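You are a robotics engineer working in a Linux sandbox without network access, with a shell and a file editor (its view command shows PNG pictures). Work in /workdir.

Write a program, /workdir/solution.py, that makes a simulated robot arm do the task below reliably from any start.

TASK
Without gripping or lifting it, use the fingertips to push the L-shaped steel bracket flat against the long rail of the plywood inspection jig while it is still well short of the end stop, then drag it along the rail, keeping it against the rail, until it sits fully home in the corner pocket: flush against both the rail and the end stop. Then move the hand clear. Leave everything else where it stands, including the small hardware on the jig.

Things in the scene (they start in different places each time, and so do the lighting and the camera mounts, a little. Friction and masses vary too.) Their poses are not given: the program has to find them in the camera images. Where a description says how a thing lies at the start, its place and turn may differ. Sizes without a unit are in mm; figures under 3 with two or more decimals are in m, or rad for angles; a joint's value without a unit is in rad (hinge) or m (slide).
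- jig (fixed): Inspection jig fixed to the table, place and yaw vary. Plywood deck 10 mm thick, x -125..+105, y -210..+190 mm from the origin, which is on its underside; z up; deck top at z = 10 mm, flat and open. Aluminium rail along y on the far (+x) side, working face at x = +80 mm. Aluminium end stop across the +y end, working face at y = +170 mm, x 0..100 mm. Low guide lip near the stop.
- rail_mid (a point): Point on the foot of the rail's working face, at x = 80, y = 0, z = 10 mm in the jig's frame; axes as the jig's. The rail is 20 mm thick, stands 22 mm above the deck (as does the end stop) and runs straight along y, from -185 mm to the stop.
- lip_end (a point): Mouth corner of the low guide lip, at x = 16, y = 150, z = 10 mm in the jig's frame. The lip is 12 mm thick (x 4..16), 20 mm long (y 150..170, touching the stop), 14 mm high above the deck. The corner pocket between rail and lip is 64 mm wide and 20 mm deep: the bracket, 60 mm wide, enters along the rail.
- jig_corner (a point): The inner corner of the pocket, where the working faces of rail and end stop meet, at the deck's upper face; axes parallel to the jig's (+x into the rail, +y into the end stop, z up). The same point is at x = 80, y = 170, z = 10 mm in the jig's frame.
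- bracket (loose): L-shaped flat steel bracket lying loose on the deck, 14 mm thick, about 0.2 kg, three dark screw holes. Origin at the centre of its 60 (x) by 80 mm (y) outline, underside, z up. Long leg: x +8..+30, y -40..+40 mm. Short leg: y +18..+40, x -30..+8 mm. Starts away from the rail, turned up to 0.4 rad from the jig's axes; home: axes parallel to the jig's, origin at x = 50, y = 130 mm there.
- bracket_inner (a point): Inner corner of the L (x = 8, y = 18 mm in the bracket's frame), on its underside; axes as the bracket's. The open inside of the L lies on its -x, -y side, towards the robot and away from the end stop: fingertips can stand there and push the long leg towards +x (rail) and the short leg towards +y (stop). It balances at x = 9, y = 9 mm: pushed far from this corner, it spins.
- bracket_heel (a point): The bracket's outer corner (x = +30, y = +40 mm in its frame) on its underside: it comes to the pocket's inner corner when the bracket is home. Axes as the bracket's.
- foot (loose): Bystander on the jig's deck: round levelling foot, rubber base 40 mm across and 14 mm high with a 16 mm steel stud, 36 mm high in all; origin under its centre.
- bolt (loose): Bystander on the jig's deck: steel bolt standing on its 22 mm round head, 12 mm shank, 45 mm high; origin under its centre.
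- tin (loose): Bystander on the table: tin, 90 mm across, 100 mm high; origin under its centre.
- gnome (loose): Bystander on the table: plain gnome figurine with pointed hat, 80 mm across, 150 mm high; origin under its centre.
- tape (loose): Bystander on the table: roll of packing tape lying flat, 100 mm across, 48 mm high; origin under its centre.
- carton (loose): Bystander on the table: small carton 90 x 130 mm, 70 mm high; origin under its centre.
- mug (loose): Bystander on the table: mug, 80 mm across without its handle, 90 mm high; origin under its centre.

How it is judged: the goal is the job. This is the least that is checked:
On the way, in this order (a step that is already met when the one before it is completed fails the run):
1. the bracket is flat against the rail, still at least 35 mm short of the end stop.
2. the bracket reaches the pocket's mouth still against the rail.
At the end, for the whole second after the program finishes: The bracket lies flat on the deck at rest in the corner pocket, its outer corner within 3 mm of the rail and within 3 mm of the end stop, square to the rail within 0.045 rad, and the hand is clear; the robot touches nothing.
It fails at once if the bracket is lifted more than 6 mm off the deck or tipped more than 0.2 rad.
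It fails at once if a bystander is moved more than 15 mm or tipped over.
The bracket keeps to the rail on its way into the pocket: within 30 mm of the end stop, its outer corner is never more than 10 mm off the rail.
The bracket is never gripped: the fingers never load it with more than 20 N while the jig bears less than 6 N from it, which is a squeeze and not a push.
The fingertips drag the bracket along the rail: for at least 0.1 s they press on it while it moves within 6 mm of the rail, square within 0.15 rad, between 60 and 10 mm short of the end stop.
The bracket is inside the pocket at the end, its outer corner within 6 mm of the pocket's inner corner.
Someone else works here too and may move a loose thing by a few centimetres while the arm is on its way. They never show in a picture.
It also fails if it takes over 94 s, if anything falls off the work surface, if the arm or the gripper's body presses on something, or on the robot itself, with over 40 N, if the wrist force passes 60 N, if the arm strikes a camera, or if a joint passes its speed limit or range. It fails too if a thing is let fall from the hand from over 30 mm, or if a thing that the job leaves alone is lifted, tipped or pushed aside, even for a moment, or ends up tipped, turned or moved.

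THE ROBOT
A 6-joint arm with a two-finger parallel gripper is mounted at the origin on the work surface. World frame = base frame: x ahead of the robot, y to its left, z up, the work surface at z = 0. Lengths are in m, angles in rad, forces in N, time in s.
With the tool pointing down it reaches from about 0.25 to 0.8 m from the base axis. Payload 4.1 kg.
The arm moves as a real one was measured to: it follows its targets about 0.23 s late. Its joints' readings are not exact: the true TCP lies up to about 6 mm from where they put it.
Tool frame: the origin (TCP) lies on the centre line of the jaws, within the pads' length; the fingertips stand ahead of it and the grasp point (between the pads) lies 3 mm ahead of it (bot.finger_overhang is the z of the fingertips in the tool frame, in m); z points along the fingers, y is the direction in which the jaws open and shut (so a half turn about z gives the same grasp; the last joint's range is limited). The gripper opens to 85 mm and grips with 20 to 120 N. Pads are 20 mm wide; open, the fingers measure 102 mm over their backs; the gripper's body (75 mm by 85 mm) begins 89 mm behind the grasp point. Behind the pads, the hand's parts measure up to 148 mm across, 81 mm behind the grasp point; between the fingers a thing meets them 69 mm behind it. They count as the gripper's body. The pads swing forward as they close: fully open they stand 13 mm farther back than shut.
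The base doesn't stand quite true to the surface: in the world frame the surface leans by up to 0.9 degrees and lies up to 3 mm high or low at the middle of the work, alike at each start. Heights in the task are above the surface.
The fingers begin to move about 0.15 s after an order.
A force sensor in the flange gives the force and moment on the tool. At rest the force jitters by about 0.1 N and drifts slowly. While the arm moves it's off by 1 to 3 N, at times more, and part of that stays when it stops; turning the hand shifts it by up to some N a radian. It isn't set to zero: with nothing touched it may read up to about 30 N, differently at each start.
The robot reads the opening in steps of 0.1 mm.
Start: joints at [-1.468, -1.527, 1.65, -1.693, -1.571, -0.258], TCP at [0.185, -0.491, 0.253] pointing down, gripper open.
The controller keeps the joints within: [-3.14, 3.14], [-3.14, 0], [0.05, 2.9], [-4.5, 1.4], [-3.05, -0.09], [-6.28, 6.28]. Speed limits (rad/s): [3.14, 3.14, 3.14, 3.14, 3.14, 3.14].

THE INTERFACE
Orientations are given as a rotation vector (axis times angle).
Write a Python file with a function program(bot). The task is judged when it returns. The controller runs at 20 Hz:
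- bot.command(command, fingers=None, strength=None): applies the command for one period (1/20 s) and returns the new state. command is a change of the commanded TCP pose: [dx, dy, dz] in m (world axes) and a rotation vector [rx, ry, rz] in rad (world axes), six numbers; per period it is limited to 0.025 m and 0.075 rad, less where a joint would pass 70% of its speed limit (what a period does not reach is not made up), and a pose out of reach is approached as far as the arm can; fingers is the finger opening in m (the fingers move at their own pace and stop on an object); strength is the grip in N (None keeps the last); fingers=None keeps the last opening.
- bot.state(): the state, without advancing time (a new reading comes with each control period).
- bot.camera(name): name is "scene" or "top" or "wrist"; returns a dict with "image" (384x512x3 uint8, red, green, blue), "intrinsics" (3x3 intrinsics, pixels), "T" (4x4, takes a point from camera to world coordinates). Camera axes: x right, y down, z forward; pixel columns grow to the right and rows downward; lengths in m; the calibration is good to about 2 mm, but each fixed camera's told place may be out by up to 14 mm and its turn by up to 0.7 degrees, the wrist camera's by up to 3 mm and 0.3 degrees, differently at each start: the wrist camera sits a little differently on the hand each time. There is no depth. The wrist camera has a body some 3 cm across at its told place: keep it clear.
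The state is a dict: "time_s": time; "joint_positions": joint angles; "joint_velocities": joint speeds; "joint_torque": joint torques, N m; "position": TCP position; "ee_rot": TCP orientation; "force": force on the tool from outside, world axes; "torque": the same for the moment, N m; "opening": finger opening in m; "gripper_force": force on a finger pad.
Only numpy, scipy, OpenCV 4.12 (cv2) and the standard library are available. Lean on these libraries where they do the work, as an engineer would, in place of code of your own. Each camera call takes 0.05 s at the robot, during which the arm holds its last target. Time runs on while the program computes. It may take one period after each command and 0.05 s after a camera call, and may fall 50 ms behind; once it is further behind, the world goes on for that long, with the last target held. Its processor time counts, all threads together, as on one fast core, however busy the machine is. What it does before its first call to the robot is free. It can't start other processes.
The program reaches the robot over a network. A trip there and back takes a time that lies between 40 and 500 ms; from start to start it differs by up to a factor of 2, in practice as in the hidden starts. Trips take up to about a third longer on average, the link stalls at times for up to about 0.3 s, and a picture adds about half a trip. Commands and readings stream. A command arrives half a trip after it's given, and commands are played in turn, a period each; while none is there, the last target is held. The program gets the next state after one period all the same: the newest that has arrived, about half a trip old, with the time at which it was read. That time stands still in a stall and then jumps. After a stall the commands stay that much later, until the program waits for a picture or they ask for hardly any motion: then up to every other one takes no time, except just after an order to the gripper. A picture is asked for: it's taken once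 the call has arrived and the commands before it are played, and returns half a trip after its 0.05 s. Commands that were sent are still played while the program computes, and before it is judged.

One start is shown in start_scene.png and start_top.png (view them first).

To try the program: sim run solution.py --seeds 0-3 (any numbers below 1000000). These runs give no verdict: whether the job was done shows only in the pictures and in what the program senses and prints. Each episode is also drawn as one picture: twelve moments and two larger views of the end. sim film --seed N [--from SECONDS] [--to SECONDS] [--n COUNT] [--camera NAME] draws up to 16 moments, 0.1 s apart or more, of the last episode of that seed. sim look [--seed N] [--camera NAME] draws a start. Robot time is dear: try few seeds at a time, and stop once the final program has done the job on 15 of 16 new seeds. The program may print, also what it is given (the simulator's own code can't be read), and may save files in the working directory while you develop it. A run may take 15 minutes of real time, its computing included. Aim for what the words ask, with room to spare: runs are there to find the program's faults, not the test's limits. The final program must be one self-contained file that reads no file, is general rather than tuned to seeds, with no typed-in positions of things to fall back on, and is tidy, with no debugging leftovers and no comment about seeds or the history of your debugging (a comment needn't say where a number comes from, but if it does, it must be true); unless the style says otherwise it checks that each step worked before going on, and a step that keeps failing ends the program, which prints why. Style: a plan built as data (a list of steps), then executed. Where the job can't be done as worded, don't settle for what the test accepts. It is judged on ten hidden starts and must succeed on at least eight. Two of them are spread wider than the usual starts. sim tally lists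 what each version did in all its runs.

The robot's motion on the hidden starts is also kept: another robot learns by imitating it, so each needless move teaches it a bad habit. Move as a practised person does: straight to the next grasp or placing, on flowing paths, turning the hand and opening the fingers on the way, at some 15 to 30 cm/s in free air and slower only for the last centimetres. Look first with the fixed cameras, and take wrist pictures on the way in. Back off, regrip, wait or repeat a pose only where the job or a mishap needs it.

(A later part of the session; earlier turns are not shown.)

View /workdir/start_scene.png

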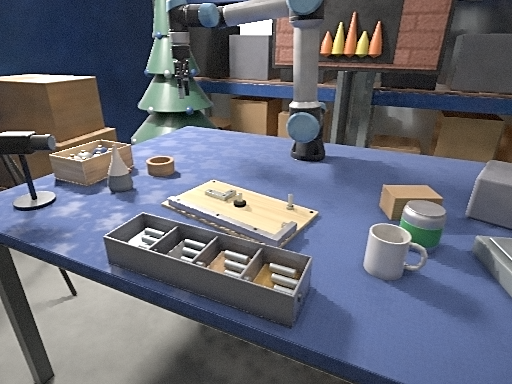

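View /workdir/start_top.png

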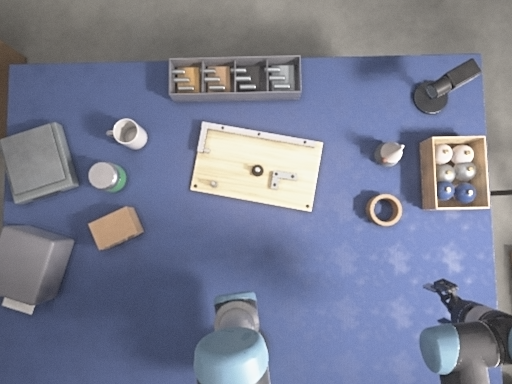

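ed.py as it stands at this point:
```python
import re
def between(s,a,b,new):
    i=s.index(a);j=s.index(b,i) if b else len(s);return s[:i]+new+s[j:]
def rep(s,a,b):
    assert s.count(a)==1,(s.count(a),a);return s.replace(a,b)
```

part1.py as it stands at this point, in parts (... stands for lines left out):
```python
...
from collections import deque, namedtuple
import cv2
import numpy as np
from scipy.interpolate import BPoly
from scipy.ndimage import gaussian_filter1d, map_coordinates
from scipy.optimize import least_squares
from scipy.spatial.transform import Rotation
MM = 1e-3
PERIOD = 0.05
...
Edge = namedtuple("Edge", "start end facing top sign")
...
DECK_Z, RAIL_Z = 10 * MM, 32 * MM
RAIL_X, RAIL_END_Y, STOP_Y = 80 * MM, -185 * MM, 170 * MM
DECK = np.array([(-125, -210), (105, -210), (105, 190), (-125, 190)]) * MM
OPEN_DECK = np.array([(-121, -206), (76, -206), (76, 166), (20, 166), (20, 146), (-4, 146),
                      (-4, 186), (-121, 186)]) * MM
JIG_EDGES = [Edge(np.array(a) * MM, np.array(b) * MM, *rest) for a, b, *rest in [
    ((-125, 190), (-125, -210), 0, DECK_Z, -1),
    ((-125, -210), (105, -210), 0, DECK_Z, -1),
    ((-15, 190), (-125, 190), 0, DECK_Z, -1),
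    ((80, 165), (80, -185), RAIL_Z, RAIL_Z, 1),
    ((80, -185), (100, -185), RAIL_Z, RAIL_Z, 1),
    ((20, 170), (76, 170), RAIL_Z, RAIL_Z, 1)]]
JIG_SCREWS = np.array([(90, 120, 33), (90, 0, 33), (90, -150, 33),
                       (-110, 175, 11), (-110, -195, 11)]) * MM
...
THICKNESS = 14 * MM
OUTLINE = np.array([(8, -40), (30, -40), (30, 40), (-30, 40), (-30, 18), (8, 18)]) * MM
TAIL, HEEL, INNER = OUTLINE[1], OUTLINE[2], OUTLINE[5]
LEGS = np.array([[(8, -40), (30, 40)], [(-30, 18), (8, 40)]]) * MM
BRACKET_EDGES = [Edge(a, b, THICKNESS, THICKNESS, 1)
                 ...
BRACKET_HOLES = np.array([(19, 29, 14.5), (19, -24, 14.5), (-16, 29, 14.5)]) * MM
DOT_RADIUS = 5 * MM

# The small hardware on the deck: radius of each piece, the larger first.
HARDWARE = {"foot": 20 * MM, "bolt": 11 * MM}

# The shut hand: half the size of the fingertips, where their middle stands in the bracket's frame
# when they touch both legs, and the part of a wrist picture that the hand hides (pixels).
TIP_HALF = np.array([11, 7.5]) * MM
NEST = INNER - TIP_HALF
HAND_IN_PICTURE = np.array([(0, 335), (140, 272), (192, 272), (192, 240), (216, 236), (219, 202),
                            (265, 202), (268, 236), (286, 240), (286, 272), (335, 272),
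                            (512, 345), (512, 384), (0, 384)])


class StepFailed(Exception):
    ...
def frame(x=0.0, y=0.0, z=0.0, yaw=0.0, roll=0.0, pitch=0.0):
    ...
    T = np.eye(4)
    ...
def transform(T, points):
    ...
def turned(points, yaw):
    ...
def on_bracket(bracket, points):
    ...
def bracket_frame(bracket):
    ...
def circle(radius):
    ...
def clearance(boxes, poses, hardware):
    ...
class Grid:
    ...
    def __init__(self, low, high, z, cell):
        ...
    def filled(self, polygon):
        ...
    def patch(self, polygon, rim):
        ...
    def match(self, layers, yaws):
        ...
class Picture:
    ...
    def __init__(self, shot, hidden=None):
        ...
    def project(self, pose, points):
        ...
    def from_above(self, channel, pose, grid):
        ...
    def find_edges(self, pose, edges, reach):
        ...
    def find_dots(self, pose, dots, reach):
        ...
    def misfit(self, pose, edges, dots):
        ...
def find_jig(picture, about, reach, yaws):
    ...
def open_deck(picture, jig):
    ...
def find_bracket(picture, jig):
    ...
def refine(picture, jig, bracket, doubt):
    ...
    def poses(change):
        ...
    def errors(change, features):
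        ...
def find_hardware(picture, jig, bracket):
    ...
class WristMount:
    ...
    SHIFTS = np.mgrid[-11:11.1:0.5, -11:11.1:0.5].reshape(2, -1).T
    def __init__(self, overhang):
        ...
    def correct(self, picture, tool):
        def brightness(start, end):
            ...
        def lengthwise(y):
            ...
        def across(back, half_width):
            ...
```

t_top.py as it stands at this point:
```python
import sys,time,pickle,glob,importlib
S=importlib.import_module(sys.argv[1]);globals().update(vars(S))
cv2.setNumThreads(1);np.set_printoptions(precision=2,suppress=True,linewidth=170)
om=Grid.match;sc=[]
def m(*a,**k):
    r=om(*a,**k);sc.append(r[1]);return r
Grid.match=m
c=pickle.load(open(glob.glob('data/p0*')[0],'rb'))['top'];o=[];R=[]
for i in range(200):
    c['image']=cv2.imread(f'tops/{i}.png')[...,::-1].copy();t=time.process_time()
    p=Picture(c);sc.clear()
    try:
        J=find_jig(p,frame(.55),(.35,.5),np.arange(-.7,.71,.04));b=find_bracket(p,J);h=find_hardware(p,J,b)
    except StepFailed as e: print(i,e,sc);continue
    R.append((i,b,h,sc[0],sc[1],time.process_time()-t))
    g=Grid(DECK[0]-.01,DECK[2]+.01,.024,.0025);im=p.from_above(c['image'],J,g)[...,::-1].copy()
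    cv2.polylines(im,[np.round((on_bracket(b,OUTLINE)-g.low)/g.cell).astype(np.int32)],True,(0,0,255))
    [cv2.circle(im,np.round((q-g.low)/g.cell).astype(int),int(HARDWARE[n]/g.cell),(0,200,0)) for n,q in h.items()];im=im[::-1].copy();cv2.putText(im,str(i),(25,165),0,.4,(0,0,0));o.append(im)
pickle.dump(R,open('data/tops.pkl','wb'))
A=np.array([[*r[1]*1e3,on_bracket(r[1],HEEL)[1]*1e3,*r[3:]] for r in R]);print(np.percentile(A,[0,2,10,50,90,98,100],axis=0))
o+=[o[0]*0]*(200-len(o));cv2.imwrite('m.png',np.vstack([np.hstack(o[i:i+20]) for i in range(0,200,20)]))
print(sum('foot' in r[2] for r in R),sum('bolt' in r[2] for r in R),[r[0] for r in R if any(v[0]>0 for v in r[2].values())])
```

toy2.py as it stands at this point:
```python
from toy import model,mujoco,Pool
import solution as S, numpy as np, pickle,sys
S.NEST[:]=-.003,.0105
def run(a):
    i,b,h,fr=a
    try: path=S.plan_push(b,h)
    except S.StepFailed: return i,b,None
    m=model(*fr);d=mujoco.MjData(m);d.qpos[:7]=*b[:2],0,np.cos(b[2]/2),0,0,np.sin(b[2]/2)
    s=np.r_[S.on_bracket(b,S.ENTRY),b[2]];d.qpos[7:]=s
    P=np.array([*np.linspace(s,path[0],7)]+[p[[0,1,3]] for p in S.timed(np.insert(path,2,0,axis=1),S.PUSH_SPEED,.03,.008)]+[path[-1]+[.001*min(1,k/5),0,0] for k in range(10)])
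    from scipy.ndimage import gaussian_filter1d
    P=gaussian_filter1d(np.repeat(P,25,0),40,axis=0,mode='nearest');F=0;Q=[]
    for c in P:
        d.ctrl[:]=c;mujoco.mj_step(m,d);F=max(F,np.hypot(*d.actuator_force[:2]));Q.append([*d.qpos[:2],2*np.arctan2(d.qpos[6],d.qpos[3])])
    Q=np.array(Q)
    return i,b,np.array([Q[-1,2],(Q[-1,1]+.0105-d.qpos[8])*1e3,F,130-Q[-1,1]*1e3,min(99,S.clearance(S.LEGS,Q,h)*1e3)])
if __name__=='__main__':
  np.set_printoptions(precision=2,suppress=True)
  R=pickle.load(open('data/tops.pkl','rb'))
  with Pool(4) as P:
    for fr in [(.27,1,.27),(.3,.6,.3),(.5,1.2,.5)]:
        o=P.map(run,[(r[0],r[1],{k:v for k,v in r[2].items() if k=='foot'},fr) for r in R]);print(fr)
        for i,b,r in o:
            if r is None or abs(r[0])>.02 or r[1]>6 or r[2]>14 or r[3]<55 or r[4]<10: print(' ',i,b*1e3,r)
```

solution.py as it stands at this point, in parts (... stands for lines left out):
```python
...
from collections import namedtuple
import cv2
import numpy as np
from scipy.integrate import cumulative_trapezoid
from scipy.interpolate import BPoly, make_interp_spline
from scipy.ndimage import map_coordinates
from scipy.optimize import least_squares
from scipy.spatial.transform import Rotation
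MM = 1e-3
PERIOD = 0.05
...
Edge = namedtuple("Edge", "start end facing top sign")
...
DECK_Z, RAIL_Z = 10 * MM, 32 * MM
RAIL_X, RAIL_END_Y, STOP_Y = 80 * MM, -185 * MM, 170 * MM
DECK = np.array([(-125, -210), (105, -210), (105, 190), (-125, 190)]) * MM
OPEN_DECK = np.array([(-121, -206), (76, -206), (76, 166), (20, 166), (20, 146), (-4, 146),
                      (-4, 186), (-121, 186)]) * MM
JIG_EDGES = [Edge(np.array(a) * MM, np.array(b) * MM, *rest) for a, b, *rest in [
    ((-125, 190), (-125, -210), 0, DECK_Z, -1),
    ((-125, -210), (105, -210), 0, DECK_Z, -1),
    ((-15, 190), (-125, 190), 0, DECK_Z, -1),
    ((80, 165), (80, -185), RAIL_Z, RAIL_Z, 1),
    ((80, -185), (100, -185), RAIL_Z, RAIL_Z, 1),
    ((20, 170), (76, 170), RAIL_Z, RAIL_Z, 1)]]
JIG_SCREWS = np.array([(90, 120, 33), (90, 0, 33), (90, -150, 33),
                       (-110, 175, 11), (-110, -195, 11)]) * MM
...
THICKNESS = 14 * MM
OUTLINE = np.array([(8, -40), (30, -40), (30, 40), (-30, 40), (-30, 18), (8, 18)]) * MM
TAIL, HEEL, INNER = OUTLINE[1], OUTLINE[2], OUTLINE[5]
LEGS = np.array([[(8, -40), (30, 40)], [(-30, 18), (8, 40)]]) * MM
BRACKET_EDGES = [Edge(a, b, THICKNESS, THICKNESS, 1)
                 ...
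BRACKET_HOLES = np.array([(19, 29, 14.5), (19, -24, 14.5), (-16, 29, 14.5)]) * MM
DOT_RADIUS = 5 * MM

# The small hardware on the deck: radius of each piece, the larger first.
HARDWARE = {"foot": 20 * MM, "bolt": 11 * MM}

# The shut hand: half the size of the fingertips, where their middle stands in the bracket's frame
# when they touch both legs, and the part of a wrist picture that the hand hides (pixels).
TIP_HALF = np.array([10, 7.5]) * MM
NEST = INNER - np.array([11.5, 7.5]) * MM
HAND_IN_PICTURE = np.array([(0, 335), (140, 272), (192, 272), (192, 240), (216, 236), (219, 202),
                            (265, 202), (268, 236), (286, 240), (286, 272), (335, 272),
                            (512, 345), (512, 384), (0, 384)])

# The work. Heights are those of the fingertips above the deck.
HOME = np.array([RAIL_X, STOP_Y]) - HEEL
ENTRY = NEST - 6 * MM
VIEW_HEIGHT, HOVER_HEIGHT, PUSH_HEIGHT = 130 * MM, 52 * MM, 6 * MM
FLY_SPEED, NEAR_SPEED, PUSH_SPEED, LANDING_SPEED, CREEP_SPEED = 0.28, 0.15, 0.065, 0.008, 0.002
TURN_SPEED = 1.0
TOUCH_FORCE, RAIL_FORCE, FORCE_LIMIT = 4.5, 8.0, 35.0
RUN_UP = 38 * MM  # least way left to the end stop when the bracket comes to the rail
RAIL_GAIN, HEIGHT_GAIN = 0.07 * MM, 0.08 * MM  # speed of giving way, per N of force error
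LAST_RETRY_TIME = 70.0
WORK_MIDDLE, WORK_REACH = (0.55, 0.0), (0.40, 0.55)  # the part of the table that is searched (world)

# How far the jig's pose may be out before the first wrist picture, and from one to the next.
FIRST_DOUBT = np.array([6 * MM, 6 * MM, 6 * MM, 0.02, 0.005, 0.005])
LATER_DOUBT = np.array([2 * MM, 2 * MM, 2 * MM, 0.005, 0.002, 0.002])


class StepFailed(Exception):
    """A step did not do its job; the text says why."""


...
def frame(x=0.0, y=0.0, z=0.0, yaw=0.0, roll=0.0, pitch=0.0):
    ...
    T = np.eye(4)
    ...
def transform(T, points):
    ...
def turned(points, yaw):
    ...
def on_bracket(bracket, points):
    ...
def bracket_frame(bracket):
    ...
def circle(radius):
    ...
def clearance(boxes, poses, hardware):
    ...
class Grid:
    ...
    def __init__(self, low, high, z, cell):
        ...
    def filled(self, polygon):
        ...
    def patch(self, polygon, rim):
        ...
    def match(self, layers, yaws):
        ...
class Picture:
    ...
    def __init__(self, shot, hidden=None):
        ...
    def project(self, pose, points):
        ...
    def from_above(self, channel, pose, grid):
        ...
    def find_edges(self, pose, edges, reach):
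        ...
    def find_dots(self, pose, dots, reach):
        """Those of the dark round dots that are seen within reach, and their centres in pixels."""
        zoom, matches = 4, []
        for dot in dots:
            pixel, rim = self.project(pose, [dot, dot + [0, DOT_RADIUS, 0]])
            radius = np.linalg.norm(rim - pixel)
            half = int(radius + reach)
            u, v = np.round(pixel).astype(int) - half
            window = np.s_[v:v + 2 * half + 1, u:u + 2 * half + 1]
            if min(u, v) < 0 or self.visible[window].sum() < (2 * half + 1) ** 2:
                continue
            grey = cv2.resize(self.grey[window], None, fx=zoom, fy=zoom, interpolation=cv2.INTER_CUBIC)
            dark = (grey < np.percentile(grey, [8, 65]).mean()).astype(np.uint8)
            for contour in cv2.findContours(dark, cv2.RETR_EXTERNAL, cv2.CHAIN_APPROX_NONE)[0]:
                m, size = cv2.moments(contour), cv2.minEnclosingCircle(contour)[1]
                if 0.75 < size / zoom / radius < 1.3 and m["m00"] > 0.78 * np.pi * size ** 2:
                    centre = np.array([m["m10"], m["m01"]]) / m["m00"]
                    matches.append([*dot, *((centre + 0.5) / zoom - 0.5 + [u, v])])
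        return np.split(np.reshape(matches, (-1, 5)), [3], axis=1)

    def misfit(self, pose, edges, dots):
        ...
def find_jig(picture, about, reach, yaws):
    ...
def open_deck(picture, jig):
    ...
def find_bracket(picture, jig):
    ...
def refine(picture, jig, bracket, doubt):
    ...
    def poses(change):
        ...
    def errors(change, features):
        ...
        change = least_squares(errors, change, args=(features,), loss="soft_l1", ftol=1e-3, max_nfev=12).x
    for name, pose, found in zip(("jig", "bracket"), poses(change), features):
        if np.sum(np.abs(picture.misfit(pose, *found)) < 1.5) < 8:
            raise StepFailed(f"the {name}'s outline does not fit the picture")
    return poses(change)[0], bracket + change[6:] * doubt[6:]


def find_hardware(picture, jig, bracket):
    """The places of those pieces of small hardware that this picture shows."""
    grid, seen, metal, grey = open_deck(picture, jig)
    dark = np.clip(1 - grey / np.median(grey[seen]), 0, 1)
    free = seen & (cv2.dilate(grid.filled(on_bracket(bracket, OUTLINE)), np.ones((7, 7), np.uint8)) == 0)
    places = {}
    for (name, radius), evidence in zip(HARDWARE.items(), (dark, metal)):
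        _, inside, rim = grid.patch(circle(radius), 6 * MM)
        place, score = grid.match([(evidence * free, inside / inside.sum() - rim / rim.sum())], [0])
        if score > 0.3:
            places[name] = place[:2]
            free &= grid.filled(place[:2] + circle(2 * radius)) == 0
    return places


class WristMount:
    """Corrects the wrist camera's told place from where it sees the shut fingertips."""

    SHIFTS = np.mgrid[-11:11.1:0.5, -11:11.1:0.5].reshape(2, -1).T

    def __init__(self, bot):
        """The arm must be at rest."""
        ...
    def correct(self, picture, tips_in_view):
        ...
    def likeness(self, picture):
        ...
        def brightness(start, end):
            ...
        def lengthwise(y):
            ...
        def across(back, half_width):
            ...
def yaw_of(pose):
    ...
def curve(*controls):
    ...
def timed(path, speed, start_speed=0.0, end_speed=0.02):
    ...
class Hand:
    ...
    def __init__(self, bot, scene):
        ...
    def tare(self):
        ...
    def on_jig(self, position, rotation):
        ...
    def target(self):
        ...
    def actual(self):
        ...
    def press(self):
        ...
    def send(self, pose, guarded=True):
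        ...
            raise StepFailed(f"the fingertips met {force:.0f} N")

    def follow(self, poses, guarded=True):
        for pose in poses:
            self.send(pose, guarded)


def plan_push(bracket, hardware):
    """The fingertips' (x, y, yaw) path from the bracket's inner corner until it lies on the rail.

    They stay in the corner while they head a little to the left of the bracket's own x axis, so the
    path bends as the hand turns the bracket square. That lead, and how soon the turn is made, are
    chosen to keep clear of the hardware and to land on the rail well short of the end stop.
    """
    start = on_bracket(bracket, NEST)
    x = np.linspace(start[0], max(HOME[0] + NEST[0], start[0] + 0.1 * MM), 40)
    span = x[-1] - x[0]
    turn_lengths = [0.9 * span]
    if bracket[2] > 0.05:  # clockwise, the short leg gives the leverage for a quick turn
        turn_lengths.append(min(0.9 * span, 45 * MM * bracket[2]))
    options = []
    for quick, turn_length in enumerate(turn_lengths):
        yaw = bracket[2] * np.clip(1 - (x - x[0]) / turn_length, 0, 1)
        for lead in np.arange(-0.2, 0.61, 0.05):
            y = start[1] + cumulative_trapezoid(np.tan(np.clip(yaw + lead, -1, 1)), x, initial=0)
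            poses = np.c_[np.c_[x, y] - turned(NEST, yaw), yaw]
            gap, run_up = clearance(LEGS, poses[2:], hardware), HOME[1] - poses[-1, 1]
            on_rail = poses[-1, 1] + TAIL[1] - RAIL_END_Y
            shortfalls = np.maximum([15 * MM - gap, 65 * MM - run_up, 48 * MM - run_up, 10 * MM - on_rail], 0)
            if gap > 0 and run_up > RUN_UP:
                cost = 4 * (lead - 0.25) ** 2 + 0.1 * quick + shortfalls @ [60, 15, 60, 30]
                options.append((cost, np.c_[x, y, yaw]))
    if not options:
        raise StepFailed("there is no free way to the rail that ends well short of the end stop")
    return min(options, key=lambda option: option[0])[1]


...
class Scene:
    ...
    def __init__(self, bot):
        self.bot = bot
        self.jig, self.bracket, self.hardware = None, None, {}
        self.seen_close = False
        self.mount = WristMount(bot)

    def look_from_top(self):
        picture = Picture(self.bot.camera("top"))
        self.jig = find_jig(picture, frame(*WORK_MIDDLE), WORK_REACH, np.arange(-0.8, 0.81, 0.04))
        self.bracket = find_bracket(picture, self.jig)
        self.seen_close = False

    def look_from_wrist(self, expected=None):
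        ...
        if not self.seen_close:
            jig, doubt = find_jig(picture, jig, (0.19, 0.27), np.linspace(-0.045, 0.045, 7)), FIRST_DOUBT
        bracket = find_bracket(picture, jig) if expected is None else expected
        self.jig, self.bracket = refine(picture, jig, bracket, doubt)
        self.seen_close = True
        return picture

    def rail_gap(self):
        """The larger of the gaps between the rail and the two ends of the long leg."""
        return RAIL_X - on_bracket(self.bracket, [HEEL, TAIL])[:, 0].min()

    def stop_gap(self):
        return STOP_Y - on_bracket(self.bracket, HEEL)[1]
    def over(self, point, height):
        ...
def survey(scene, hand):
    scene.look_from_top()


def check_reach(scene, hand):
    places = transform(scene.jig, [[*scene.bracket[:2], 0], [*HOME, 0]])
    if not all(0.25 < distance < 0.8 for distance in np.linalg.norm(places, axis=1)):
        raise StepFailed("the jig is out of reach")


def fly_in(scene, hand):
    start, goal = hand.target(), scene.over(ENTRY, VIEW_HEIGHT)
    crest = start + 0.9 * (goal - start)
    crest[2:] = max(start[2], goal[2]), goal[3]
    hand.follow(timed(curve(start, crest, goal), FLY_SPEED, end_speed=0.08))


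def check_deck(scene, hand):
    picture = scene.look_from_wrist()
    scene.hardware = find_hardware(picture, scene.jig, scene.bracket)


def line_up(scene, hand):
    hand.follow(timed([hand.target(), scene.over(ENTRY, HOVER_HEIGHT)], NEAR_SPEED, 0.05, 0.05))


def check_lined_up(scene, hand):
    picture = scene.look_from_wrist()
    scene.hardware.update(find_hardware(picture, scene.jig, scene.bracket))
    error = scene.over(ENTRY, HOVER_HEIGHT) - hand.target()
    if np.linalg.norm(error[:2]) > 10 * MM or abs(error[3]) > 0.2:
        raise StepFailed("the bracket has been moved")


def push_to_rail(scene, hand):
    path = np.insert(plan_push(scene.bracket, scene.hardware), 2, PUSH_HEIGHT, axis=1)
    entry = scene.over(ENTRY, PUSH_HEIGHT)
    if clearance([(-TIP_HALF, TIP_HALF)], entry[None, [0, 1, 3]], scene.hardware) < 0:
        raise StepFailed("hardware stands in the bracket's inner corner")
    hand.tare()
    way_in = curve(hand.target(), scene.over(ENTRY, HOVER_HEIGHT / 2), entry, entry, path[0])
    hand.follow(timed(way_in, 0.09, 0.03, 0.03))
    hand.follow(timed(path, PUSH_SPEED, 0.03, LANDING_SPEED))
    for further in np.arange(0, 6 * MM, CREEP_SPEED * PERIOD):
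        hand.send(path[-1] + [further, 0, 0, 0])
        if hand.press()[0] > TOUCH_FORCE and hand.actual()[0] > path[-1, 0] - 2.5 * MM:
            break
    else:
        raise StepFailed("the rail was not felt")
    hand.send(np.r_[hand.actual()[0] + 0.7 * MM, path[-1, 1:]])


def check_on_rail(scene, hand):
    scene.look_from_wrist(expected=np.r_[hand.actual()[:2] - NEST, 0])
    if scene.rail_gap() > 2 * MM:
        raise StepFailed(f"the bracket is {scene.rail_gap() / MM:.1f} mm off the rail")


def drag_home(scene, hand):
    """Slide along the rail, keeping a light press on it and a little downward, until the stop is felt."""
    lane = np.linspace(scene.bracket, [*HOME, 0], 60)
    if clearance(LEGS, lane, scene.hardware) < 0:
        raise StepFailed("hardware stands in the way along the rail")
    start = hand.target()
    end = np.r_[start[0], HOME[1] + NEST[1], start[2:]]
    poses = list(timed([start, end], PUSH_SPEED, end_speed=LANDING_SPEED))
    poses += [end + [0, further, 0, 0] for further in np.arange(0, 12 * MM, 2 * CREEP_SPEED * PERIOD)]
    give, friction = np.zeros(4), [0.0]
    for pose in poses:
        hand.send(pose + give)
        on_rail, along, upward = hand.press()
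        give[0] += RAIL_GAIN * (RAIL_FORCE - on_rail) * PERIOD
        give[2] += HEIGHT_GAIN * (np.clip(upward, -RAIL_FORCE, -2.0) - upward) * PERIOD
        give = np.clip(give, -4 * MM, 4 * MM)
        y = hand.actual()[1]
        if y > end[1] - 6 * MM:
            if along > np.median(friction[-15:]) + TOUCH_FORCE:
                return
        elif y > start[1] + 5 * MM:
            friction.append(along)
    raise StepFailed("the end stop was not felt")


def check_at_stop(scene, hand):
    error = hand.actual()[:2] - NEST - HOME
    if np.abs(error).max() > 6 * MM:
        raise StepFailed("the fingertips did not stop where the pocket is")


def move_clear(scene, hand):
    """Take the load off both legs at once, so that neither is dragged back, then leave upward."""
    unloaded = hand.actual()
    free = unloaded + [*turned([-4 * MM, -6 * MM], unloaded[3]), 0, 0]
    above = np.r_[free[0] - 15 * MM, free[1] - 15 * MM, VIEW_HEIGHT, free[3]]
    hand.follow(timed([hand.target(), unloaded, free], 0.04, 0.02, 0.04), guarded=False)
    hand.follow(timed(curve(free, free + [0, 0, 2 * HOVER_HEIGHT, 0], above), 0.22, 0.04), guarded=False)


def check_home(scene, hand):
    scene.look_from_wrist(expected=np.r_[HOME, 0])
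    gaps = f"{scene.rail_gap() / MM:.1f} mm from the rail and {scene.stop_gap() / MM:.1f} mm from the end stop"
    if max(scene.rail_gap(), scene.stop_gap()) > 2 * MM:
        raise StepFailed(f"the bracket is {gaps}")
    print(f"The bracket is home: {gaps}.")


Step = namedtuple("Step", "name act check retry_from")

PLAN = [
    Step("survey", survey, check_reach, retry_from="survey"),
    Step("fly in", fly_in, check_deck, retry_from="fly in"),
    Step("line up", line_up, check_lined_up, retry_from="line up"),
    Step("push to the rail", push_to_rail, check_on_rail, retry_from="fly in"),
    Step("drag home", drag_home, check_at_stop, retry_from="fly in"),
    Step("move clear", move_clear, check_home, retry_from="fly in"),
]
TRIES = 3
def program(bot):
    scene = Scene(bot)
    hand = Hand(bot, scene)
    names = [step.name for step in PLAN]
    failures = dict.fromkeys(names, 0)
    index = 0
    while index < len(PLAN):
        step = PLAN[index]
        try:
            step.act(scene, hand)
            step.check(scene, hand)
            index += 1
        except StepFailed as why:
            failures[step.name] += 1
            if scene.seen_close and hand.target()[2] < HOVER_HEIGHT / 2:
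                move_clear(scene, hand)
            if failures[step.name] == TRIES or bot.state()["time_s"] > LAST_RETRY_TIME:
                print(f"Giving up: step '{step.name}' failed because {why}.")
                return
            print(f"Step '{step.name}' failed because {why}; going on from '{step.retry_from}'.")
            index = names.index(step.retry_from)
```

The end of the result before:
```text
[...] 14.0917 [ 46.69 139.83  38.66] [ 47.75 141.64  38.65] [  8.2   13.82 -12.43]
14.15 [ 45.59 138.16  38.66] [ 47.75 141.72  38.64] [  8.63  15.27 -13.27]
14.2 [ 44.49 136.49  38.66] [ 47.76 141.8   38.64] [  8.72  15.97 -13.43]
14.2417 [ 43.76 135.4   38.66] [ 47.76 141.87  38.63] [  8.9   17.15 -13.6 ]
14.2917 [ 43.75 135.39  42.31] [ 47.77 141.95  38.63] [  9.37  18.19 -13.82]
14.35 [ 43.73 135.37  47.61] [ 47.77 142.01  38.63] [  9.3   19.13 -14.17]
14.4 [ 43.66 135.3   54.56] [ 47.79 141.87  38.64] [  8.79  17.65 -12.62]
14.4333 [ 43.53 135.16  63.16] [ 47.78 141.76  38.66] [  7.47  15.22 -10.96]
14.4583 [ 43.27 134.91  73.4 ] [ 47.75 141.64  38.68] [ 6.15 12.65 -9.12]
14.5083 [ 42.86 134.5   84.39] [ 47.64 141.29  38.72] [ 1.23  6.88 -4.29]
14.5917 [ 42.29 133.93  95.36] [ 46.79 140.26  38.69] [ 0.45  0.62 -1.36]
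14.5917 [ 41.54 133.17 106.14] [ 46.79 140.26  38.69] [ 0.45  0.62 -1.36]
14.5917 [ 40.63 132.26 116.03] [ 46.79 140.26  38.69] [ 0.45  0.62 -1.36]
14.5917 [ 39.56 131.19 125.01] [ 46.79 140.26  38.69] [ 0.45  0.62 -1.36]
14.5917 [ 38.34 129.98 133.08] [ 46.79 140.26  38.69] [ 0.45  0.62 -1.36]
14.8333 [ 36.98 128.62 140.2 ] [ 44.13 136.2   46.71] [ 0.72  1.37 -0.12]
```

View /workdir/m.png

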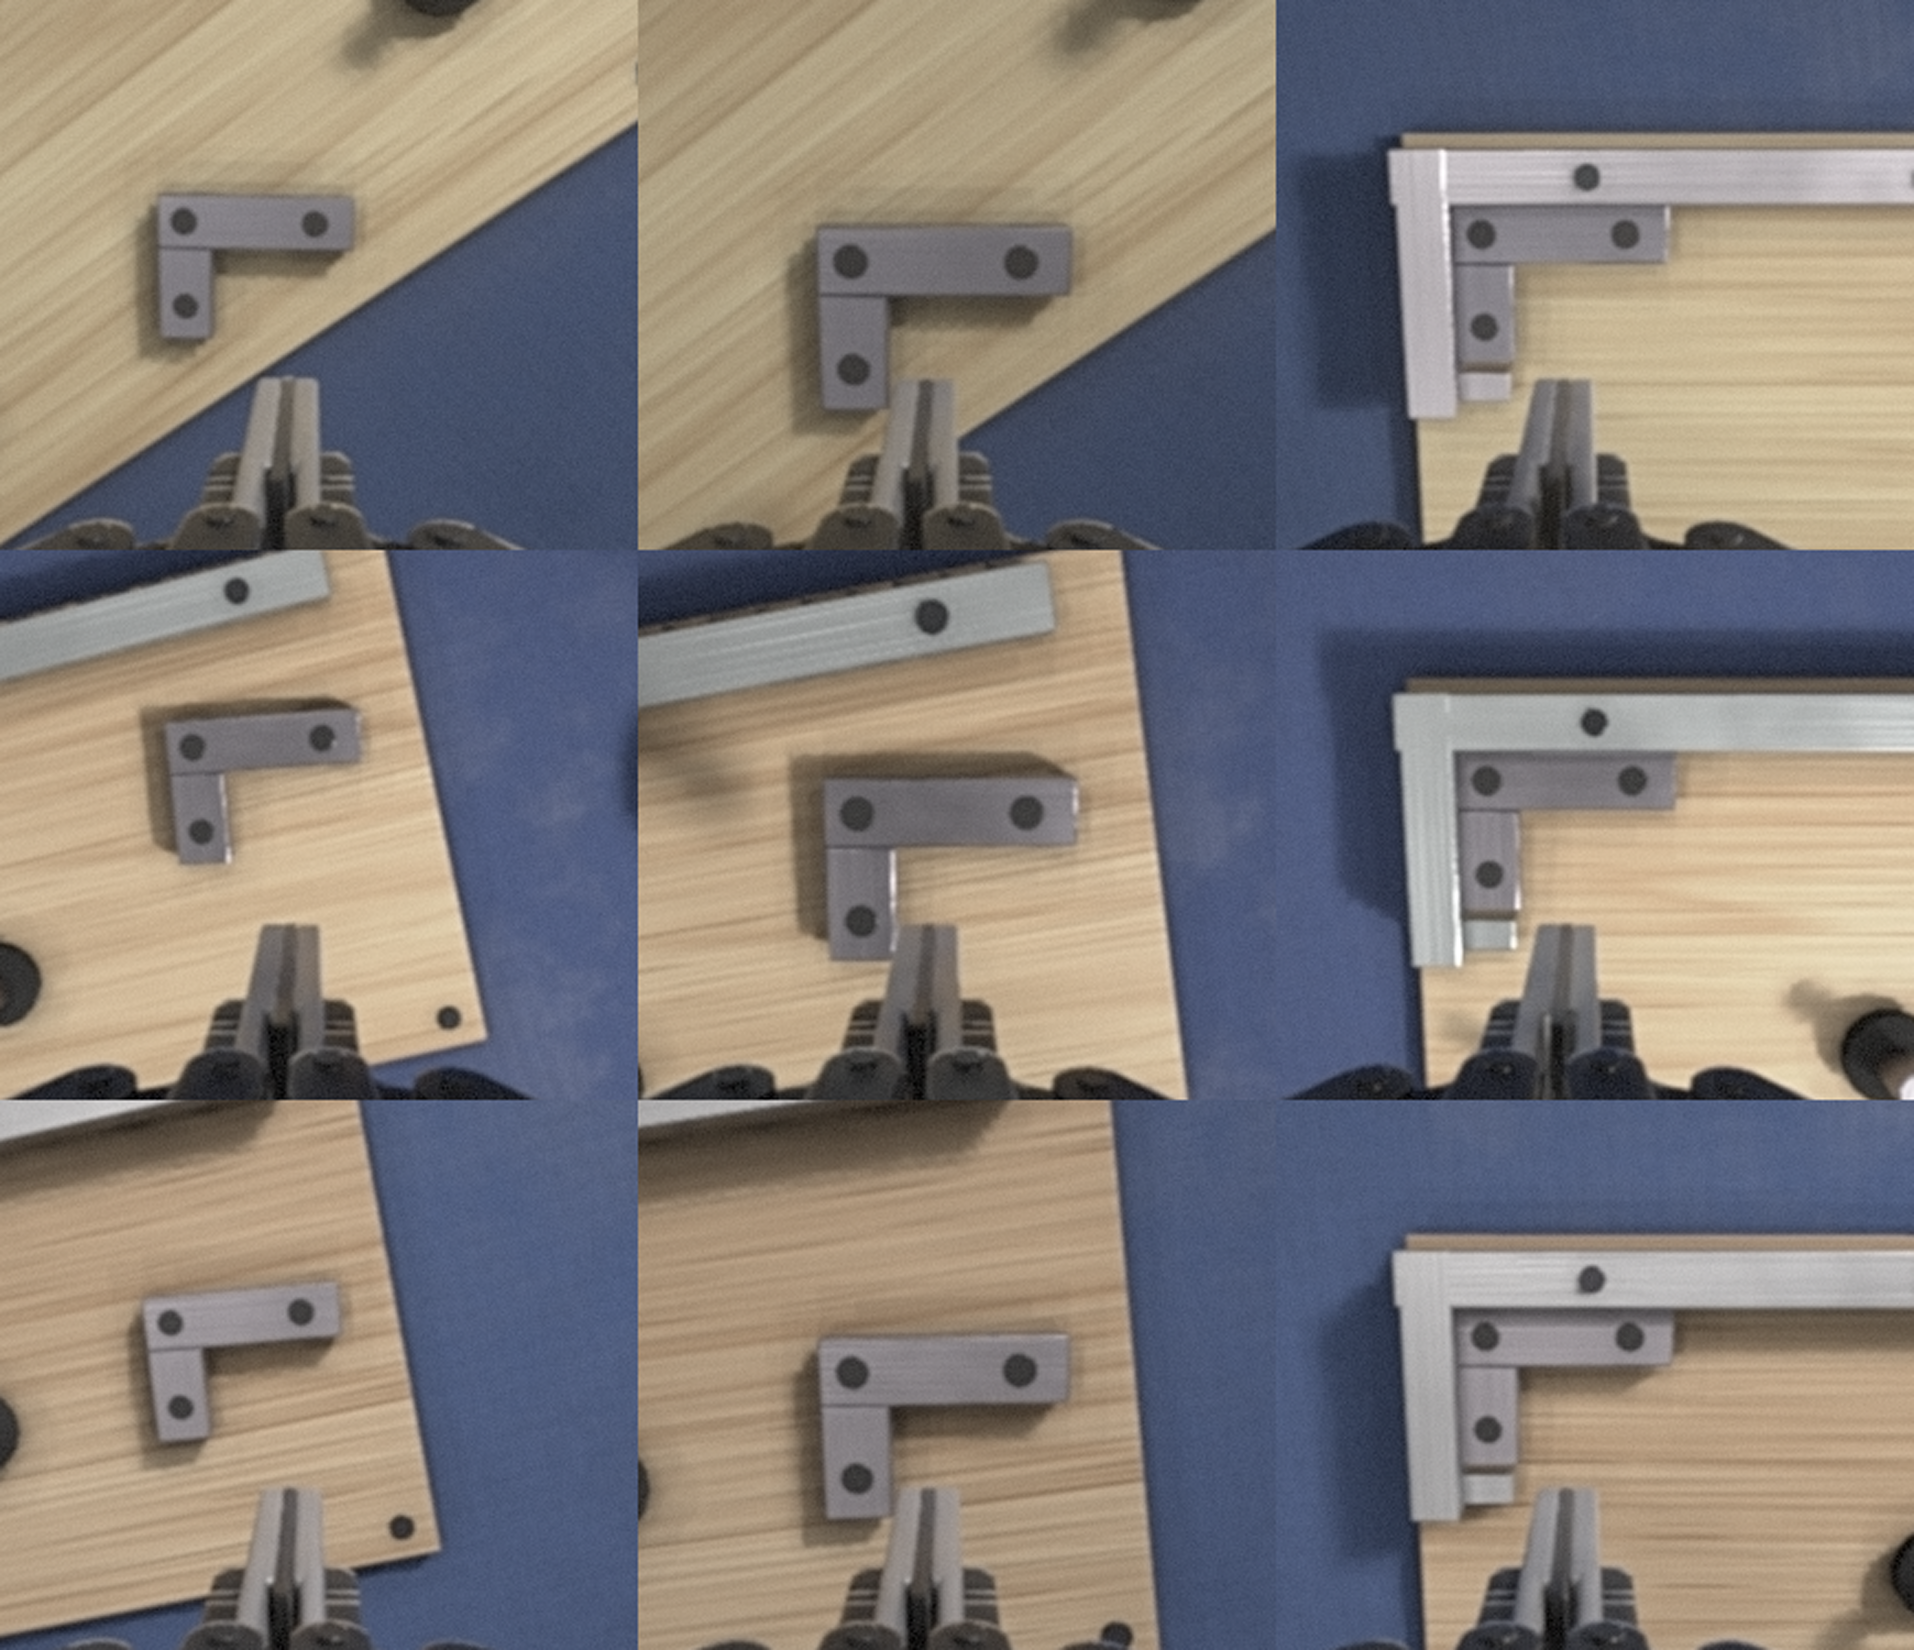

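```bash
cd /workdir; cat > e4.py <<'E'
from ed import *
s=open('solution.py').read()
s=rep(s,'np.array([11.5, 7.5])','np.array([11, 7.5])')
s=between(s,'TOUCH_FORCE, RAIL_FORCE','LAST_RETRY_TIME','''TOUCH_FORCE, FORCE_LIMIT = 4.5, 35.0
DRAG_PRESS = np.array([8.0, -4.0])  # towards the rail and upward
COMPLIANCE = np.array([[0.13, 0.06], [0.06, 0.08]]) * MM  # of the arm in those two directions, per N
PRESS_RATE = 0.7  # share of a force error taken out per second; the loop's delay limits it
PRELOAD = 0.7 * MM  # how far a target lies beyond a contact, for a light press
RUN_UP = 45 * MM  # least way left to the end stop when the bracket comes to the rail
''')
s=rep(s,'0.02, 0.005, 0.005])','0.02, 0.0035, 0.0035])')
s=rep(s,'0.005, 0.002, 0.002])','0.005, 0.0015, 0.0015])')
s=between(s,'            window = np.s_','        return np.split','''            window = self.grey[max(v, 0):v + 2 * half + 1, max(u, 0):u + 2 * half + 1]
            if min(u, v) < 0 or window.size < (2 * half + 1) ** 2 or not self.visible[v + half, u + half]:
                continue
            grey = cv2.resize(window, None, fx=zoom, fy=zoom, interpolation=cv2.INTER_CUBIC)
            blobs = []
            for level in np.interp([0.2, 0.35, 0.5], [0, 1], np.percentile(window, [10, 65])):
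                dark = (grey < level).astype(np.uint8)
                for contour in cv2.findContours(dark, cv2.RETR_EXTERNAL, cv2.CHAIN_APPROX_NONE)[0]:
                    m, size = cv2.moments(contour), cv2.minEnclosingCircle(contour)[1]
                    roundness = m["m00"] / (np.pi * size ** 2)
                    if 0.75 < size / zoom / radius < 1.3 and roundness > 0.78:
                        blobs.append((roundness, m["m10"] / m["m00"], m["m01"] / m["m00"]))
            if blobs:
                matches.append([*dot, *((np.array(max(blobs)[1:]) + 0.5) / zoom - 0.5 + [u, v])])
''')
s=between(s,'def find_hardware','class WristMount','''def find_hardware(picture, jig, bracket, names):
    """The places of those of the named pieces of hardware that this picture shows whole."""
    grid, seen, metal, grey = open_deck(picture, jig)
    evidence = {"foot": np.clip(2.2 - 3.3 * grey / np.median(grey[seen]), 0, 1), "bolt": metal}
    free = cv2.dilate(grid.filled(on_bracket(bracket, OUTLINE)), np.ones((5, 5), np.uint8)) == 0
    places = {}
    for name in names:
        disc = circle(HARDWARE[name])
        _, inside, rim = grid.patch(disc, 6 * MM)
        place, score = grid.match([(evidence[name] * (seen & free), inside / inside.sum() - rim / rim.sum())], [0])
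        if score > 0.3:
            free &= grid.filled(place[:2] + 2 * disc) == 0
            if seen[grid.filled(place[:2] + disc) > 0].all():
                places[name] = place[:2]
    return places


''')
s=between(s,'def plan_push','    They stay','''def keeps_clear(poses, hardware):
    """Whether the bracket passes the hardware by a few mm, or at least comes no nearer than it starts."""
    return clearance(LEGS, poses, hardware) > min(4 * MM, clearance(LEGS, poses[:1], hardware) - 1 * MM)


def plan_push(bracket, hardware, least_run_up):
    """The fingertips' (x, y, yaw) path from the bracket's inner corner until it lies on the rail, or None.

''')
s=rep(s,'np.arange(-0.2, 0.61, 0.05)','np.arange(0 if bracket[2] > 0.05 else -0.1, 0.61, 0.05)')
s=rep(s,'if gap > 0 and run_up > RUN_UP:','if run_up > least_run_up and keeps_clear(poses, hardware):')
s=rep(s,'''[15 * MM - gap, 65 * MM - run_up, 48 * MM - run_up, 10 * MM - on_rail]''','[15 * MM - gap, 70 * MM - run_up, 10 * MM - on_rail]')
s=rep(s,'[60, 15, 60, 30]','[60, 25, 30]')
s=between(s,'    if not options:','\n\n# ------','''    return min(options, key=lambda option: option[0])[1] if options else None


def plan_room(bracket, hardware):
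    """The nearest pose along the deck, turned square if there is space, that leaves an easy push."""
    for shift in sorted(np.arange(-80, 81, 10) * MM, key=abs):
        for yaw in (0, bracket[2]):
            goal = np.array([min(bracket[0], HOME[0] - 3 * MM), bracket[1] + shift, yaw])
            if (goal[1] + TAIL[1] > RAIL_END_Y and keeps_clear(np.linspace(bracket, goal, 20), hardware)
                    and plan_push(goal, hardware, RUN_UP + 20 * MM) is not None):
                return goal
    raise StepFailed("there is no free way to the rail that ends well short of the end stop")
''')
s=rep(s,'''            self.send(pose, guarded)
''','''            self.send(pose, guarded)

    def feel_for(self, what, direction, reach):
        """Creep on from the target until a contact is felt near it, and keep a light press on that."""
        start, direction = self.target(), np.r_[direction, 0]
        for further in np.arange(0, reach, CREEP_SPEED * PERIOD):
            self.send(start + further * direction)
            reached = (self.actual() - start) @ direction
            if self.press() @ direction[:3] > TOUCH_FORCE and reached > -3 * MM:
                self.send(start + (reached + PRELOAD) * direction)
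                return
        raise StepFailed(f"{what} was not felt")
''')
s=between(s,'        self.seen_close = False\n        self.mount','    def rail_gap','''        self.mount = None
        self.seen_close = self.came_to_rail = False

    def look_from_top(self):
        picture = Picture(self.bot.camera("top"))
        self.jig = find_jig(picture, frame(*WORK_MIDDLE), WORK_REACH, np.arange(-0.8, 0.81, 0.04))
        self.bracket = find_bracket(picture, self.jig)
        self.hardware = find_hardware(picture, self.jig, self.bracket, ["foot"])

    def look_from_wrist(self, tips_in_view=True):
        """Measure everything anew, since any loose thing may have been moved."""
        picture = Picture(self.bot.camera("wrist"), HAND_IN_PICTURE)
        self.mount.correct(picture, tips_in_view)
        jig, doubt = self.jig, LATER_DOUBT
        if not self.seen_close:
            jig, doubt = find_jig(picture, jig, (0.19, 0.27), np.linspace(-0.045, 0.045, 7)), FIRST_DOUBT
        self.jig, self.bracket = refine(picture, jig, find_bracket(picture, jig), doubt)
        self.hardware.update(find_hardware(picture, self.jig, self.bracket, HARDWARE))
        self.seen_close = True

    def push_path(self):
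        """The push from where the bracket lies; one that was already dragged along needs no new run-up."""
        under_way = self.came_to_rail and self.rail_gap() < 4 * MM
        return plan_push(self.bracket, self.hardware, -np.inf if under_way else RUN_UP)

''')
s=rep(s,'    scene.look_from_top()\n','    scene.look_from_top()\n    scene.mount = WristMount(scene.bot)\n')
s=rep(s,'0.25 < distance < 0.8 ','0.2 < distance < 0.85 ')
s=between(s,'def check_deck','def check_at_stop','''def check_deck(scene, hand):
    scene.look_from_wrist()


def is_hemmed_in(scene):
    return scene.push_path() is None


def make_room(scene, hand):
    """Lay the fingertips on the bracket and slide it away from the end stop or from hardware in its way."""
    hand.follow(timed([hand.target(), scene.over(BACK, HOVER_HEIGHT)], NEAR_SPEED, 0.05, 0.05))
    scene.look_from_wrist(tips_in_view=False)
    goal = plan_room(scene.bracket, scene.hardware)
    hand.tare()
    way_down = curve(hand.target(), scene.over(BACK, HOVER_HEIGHT), scene.over(BACK, THICKNESS + 2 * MM))
    hand.follow(timed(way_down, PUSH_SPEED, 0.03, LANDING_SPEED))
    hand.feel_for("the bracket's top", [0, 0, -1], reach=8 * MM)
    there = np.r_[on_bracket(goal, BACK), hand.target()[2], goal[2]]
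    hand.follow(timed([hand.target(), there], 0.04))
    scene.bracket = goal
    way_up = curve(there, scene.over(BACK, HOVER_HEIGHT), scene.over(ENTRY, HOVER_HEIGHT))
    hand.follow(timed(way_up, NEAR_SPEED))


def check_room(scene, hand):
    scene.look_from_wrist(tips_in_view=False)
    if is_hemmed_in(scene):
        raise StepFailed("the bracket still has no free way to the rail")


def line_up(scene, hand):
    hand.follow(timed([hand.target(), scene.over(ENTRY, HOVER_HEIGHT)], NEAR_SPEED, 0.08, 0.05))


def check_lined_up(scene, hand):
    scene.look_from_wrist()
    error = scene.over(ENTRY, HOVER_HEIGHT) - hand.target()
    if np.linalg.norm(error[:2]) > 10 * MM or abs(error[3]) > 0.2 or is_hemmed_in(scene):
        raise StepFailed("the bracket no longer lies as it did")
    if clearance([(ENTRY - TIP_HALF, ENTRY + TIP_HALF)], scene.bracket[None], scene.hardware) < 0:
        raise StepFailed("hardware stands in the bracket's inner corner")


def push_to_rail(scene, hand):
    """Go down into the open inside of the L, and on in one sweep until the rail is felt."""
    path = np.insert(scene.push_path(), 2, PUSH_HEIGHT, axis=1)
    entry = scene.over(ENTRY, PUSH_HEIGHT)
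    hand.tare()
    way_in = curve(hand.target(), scene.over(ENTRY, HOVER_HEIGHT / 2), entry, entry, path[0])
    hand.follow(timed(way_in, 0.09, 0.05, 0.03))
    hand.follow(timed([*path, path[-1] + [PRELOAD, 0, 0, 0]], PUSH_SPEED, 0.03, LANDING_SPEED))
    hand.feel_for("the rail", [1, 0, 0], reach=6 * MM)


def check_on_rail(scene, hand):
    scene.look_from_wrist(tips_in_view=False)
    if scene.rail_gap() > 2 * MM:
        raise StepFailed(f"the bracket is {scene.rail_gap() / MM:.1f} mm off the rail")
    scene.came_to_rail = True


def drag_home(scene, hand):
    """Slide along the rail until the stop is felt, pressing lightly on the rail and, lest it lift, down."""
    if clearance(LEGS, np.linspace(scene.bracket, [*HOME, 0], 60), scene.hardware) < 0:
        raise StepFailed("hardware stands in the way along the rail")
    start = hand.target()
    end = np.r_[start[0], HOME[1] + NEST[1], start[2:]]
    poses = list(timed([start, end + [0, 2 * PRELOAD, 0, 0]], PUSH_SPEED, end_speed=LANDING_SPEED))
    poses += [poses[-1] + [0, further, 0, 0] for further in np.arange(0, 10 * MM, CREEP_SPEED * PERIOD)]
    give, friction = np.zeros(2), [3.0]
    for pose in poses:
        hand.send(pose + [give[0], 0, give[1], 0])
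        press, y = hand.press(), hand.actual()[1]
        give = np.clip(give + COMPLIANCE @ (DRAG_PRESS - press[::2]) * PRESS_RATE * PERIOD, -4 * MM, 4 * MM)
        if y > end[1] - 6 * MM:
            if press[1] > np.median(friction[-15:]) + TOUCH_FORCE:
                return
        elif y > start[1] + 5 * MM:
            friction.append(press[1])
    raise StepFailed("the end stop was not felt")


''')
s=rep(s,'scene.look_from_wrist(expected=np.r_[HOME, 0])','scene.look_from_wrist(tips_in_view=False)')
s=rep(s,'ENTRY = NEST - 6 * MM\n','ENTRY = NEST - 6 * MM  # where the fingertips come down, in the bracket\'s frame\nBACK = np.array([16, 14]) * MM  # a spot on top of the long leg, near the point of balance\n')
s=rep(s,'0.28, 0.15, 0.065, 0.008, 0.002','0.28, 0.18, 0.065, 0.008, 0.0025')
s=between(s,'Step = namedtuple','TRIES','''Step = namedtuple("Step", "name act check retry_from only_if", defaults=[lambda scene: True])

PLAN = [
    Step("survey", survey, check_reach, retry_from="survey"),
    Step("fly in", fly_in, check_deck, retry_from="fly in"),
    Step("make room", make_room, check_room, retry_from="fly in", only_if=is_hemmed_in),
    Step("line up", line_up, check_lined_up, retry_from="make room"),
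    Step("push to the rail", push_to_rail, check_on_rail, retry_from="fly in"),
    Step("drag home", drag_home, check_at_stop, retry_from="fly in"),
    Step("move clear", move_clear, check_home, retry_from="fly in"),
]
''')
s=rep(s,'''            step.act(scene, hand)
            step.check(scene, hand)
''','''            if step.only_if(scene):
                step.act(scene, hand)
                step.check(scene, hand)
''')
open('solution.py','w').write(s)
E
python3 e4.py
cat > replay.py <<'E'
import solution as S
from solution import *
import pickle,sys,time
cv2.setNumThreads(1);np.set_printoptions(precision=2,suppress=True,linewidth=200)
om=Grid.match;sc=[];nd=[]
def m(*a,**k):
    r=om(*a,**k);sc.append(r[1]);return r
Grid.match=m;od=Picture.find_dots
def fd(*a):
    r=od(*a);nd.append(len(r[0]));return r
Picture.find_dots=fd
for f in sys.argv[1:]:
    d=pickle.load(open(f,'rb'));q={n:[p[1] for p in d['pics'] if p[0]==n] for n in('top','wrist')};print(f)
    class B:
        finger_overhang=.022
        def camera(s,n): return q[n].pop(0)
        def state(s): return d['s0']
    s=Scene(B());survey(s,None);print('   top',s.bracket*1e3,s.hardware)
    while q['wrist']:
        sc.clear();z=q['wrist'][0]['T'][2,3];t=time.process_time()
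        try: s.look_from_wrist(z>.24)
        except StepFailed as e: print('   FAIL',e)
        print('  ',round(z,2),s.jig[:3,3]*1e3,np.degrees(Rotation.from_matrix(s.jig[:3,:3]).as_euler('zyx')),s.bracket*1e3,nd[-2:],np.array(sc),{k:(v*1e3).round().tolist() for k,v in s.hardware.items()},round(time.process_time()-t,3))
E
python3 replay.py data/r_*.pkl; sed -i 's/h=find_hardware(p,J,b)/h=find_hardware(p,J,b,["foot"])/; s/frame(.55),(.35,.5),np.arange(-.7,.71,.04)/frame(*WORK_MIDDLE),WORK_REACH,np.arange(-.8,.81,.04)/' t_top.py; python3 t_top.py solution
sed -i 's/    try: path=S.plan_push(b,h)/    path=S.plan_push(b,h,S.RUN_UP)/; s/    except S.StepFailed: return/    if path is None: return/' toy2.py; python3 toy2.py
```

```text
data/r_65044.pkl
   top [ -81.  -16. -600.] {'foot': array([-0.03, -0.14])}
   0.35 [553.96 -80.87   4.8 ] [-12.06   0.02   0.01] [ -84.52  -17.72 -619.06] [1, 3] [0.63 1.17 0.61 0.49] {'foot': [-29.0, -142.0], 'bolt': [-67.0, 128.0]} 0.097
   0.27 [554.51 -81.56   4.26] [-11.94   0.02   0.01] [ -84.59  -17.6  -620.28] [0, 3] [1.16 0.5  0.53] {'foot': [-29.0, -142.0], 'bolt': [-67.0, 128.0]} 0.061
   0.21 [555.62 -80.85   2.6 ] [-11.89   0.02   0.01] [ 49.94 -22.16  -0.9 ] [1, 2] [0.75 0.06 0.12] {'foot': [-29.0, -142.0], 'bolt': [-67.0, 128.0]} 0.049
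   0.32 [556.66 -81.17   2.87] [-11.93   0.02   0.02] [ 49.89 129.73   0.67] [2, 3] [1.17 0.01 0.11] {'foot': [-29.0, -142.0], 'bolt': [-67.0, 128.0]} 0.054
data/r_65045.pkl
   top [  17. -142. -200.] {'foot': array([-0.04, -0.  ])}
   0.35 [516.62 -72.95   4.11] [-6.34  0.11 -0.49] [  13.86 -141.15 -166.15] [3, 3] [0.59 1.17 0.74 0.24] {'foot': [-39.0, -2.0]} 0.088
   0.27 [516.69 -72.09   3.64] [-6.23  0.13 -0.53] [  13.46 -141.13 -169.66] [2, 3] [1.16 0.62 0.1 ] {'foot': [-39.0, -2.0]} 0.057
   0.21 [517.17 -71.15   3.32] [-6.27  0.14 -0.56] [  49.95 -135.17    4.07] [1, 2] [0.8  0.04 0.13] {'foot': [-39.0, -2.0]} 0.05
   0.32 [518.17 -70.83   5.52] [-6.36  0.14 -0.54] [ 49.69 129.89   3.01] [2, 3] [1.14 0.75 0.25] {'foot': [-39.0, -2.0]} 0.059
data/r_65047.pkl
   top [ -21. -146. -200.] {'foot': array([-0.03, -0.02])}
   0.35 [460.06  58.3    9.14] [-3.44 -0.04 -0.03] [ -21.36 -144.87 -127.21] [2, 3] [0.59 1.14 0.63 0.24] {'foot': [-27.0, -26.0]} 0.089
   0.28 [460.08  58.9    9.23] [-3.37 -0.04 -0.05] [ -21.33 -144.91 -128.27] [1, 3] [1.15 0.63 0.07] {'foot': [-25.0, -26.0]} 0.055
   0.21 [461.64  59.68   8.8 ] [-3.57 -0.03 -0.07] [  50.3  -130.81    5.76] [1, 0] [0.71 0.1  0.16] {'foot': [-25.0, -26.0]} 0.061
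   0.32 [463.26  60.59   8.56] [-3.54 -0.02 -0.05] [ 50.05 129.75   0.93] [2, 3] [1.07 0.69 0.07] {'foot': [-25.0, -16.0]} 0.058
data/r_65049.pkl
   top [  -3.   14. -100.] {'foot': array([-0.04, -0.14])}
   0.33 [576.71  -2.39   6.68] [ 2.36  0.39 -0.15] [ -3.3   16.03 -65.12] [5, 3] [0.78 1.15 0.73 0.45] {'foot': [-39.0, -138.0], 'bolt': [-71.0, 118.0]} 0.087
   0.27 [576.61  -1.95   6.43] [ 2.29  0.41 -0.14] [ -3.38  15.89 -62.58] [2, 3] [1.13 0.75 0.37] {'foot': [-39.0, -136.0], 'bolt': [-71.0, 118.0]} 0.059
   0.21 [577.01  -1.91   6.77] [ 2.37  0.41 -0.13] [50.04 28.64  0.35] [2, 2] [0.79 0.12 0.07] {'foot': [-39.0, -136.0], 'bolt': [-71.0, 118.0]} 0.051
   0.21 [577.51  -1.1    7.02] [ 2.44  0.41 -0.12] [ 50.03 129.69  -0.41] [1, 2] [0.72 0.   0.06] {'foot': [-39.0, -136.0], 'bolt': [-71.0, 118.0]} 0.053
[[ -95.   -170.   -700.   -133.93    0.78    0.39    0.07]
 [ -83.04 -158.08 -600.   -120.06    0.84    0.53    0.07]
 [ -69.2  -144.2  -400.   -107.04    0.91    0.64    0.07]
 [ -27.    -79.      0.    -42.64    0.94    0.8     0.07]
 [   9.     20.    400.     59.62    0.96    0.91    0.07]
 [  23.08   52.16  602.     95.11    0.96    0.96    0.07]
 [  33.     82.    900.    122.36    0.96    1.      0.08]]
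198 0 []
(0.27, 1, 0.27)
  33 [ -15.   82. -200.] [-0.    0.    7.55 50.14 99.  ]
  165 [ -1.  74. 900.] None
  195 [ -95.  -80. -300.] [ -0.    -0.     7.57 154.94   9.47]
(0.3, 0.6, 0.3)
  33 [ -15.   82. -200.] [-0.    0.    7.55 50.14 99.  ]
  165 [ -1.  74. 900.] None
  195 [ -95.  -80. -300.] [ -0.    -0.     7.57 154.94   9.48]
(0.5, 1.2, 0.5)
  6 [ -21. -146. -100.] [ -0.    -0.    15.2  261.24  57.56]
  8 [ -81. -152. -400.] [ -0.    -0.    14.53 259.63  68.7 ]
  23 [  31.    8. -600.] [ -0.    -0.01  18.91 122.55  87.2 ]
  26 [ -33. -126. -400.] [ -0.    -0.    14.21 250.1   41.6 ]
  27 [ -21.    4. -100.] [ -0.    -0.    15.2  111.24  71.34]
  33 [ -15.   82. -200.] [-0.    0.01  7.55 50.14 99.  ]
  34 [ -15. -104.  100.] [ -0.    -0.    14.41 214.31  35.65]
  35 [   5. -170.  500.] [ -0.    -0.    14.94 265.54  82.82]
  41 [ -37. -124. -200.] [ -0.    -0.    16.01 239.91  49.89]
  76 [ -37. -118.  200.] [ -0.    -0.    14.93 217.23  25.93]
  92 [-15.  18. 100.] [-0.   -0.   14.41 92.31 97.31]
  109 [  -7.  -98. -200.] [ -0.    -0.    15.55 218.79  30.9 ]
  165 [ -1.  74. 900.] None
  195 [ -95.  -80. -300.] [ -0.    -0.    16.55 154.96   9.47]
  197 [ -33.  -14. -400.] [ -0.    -0.    14.21 138.1   45.47]
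```

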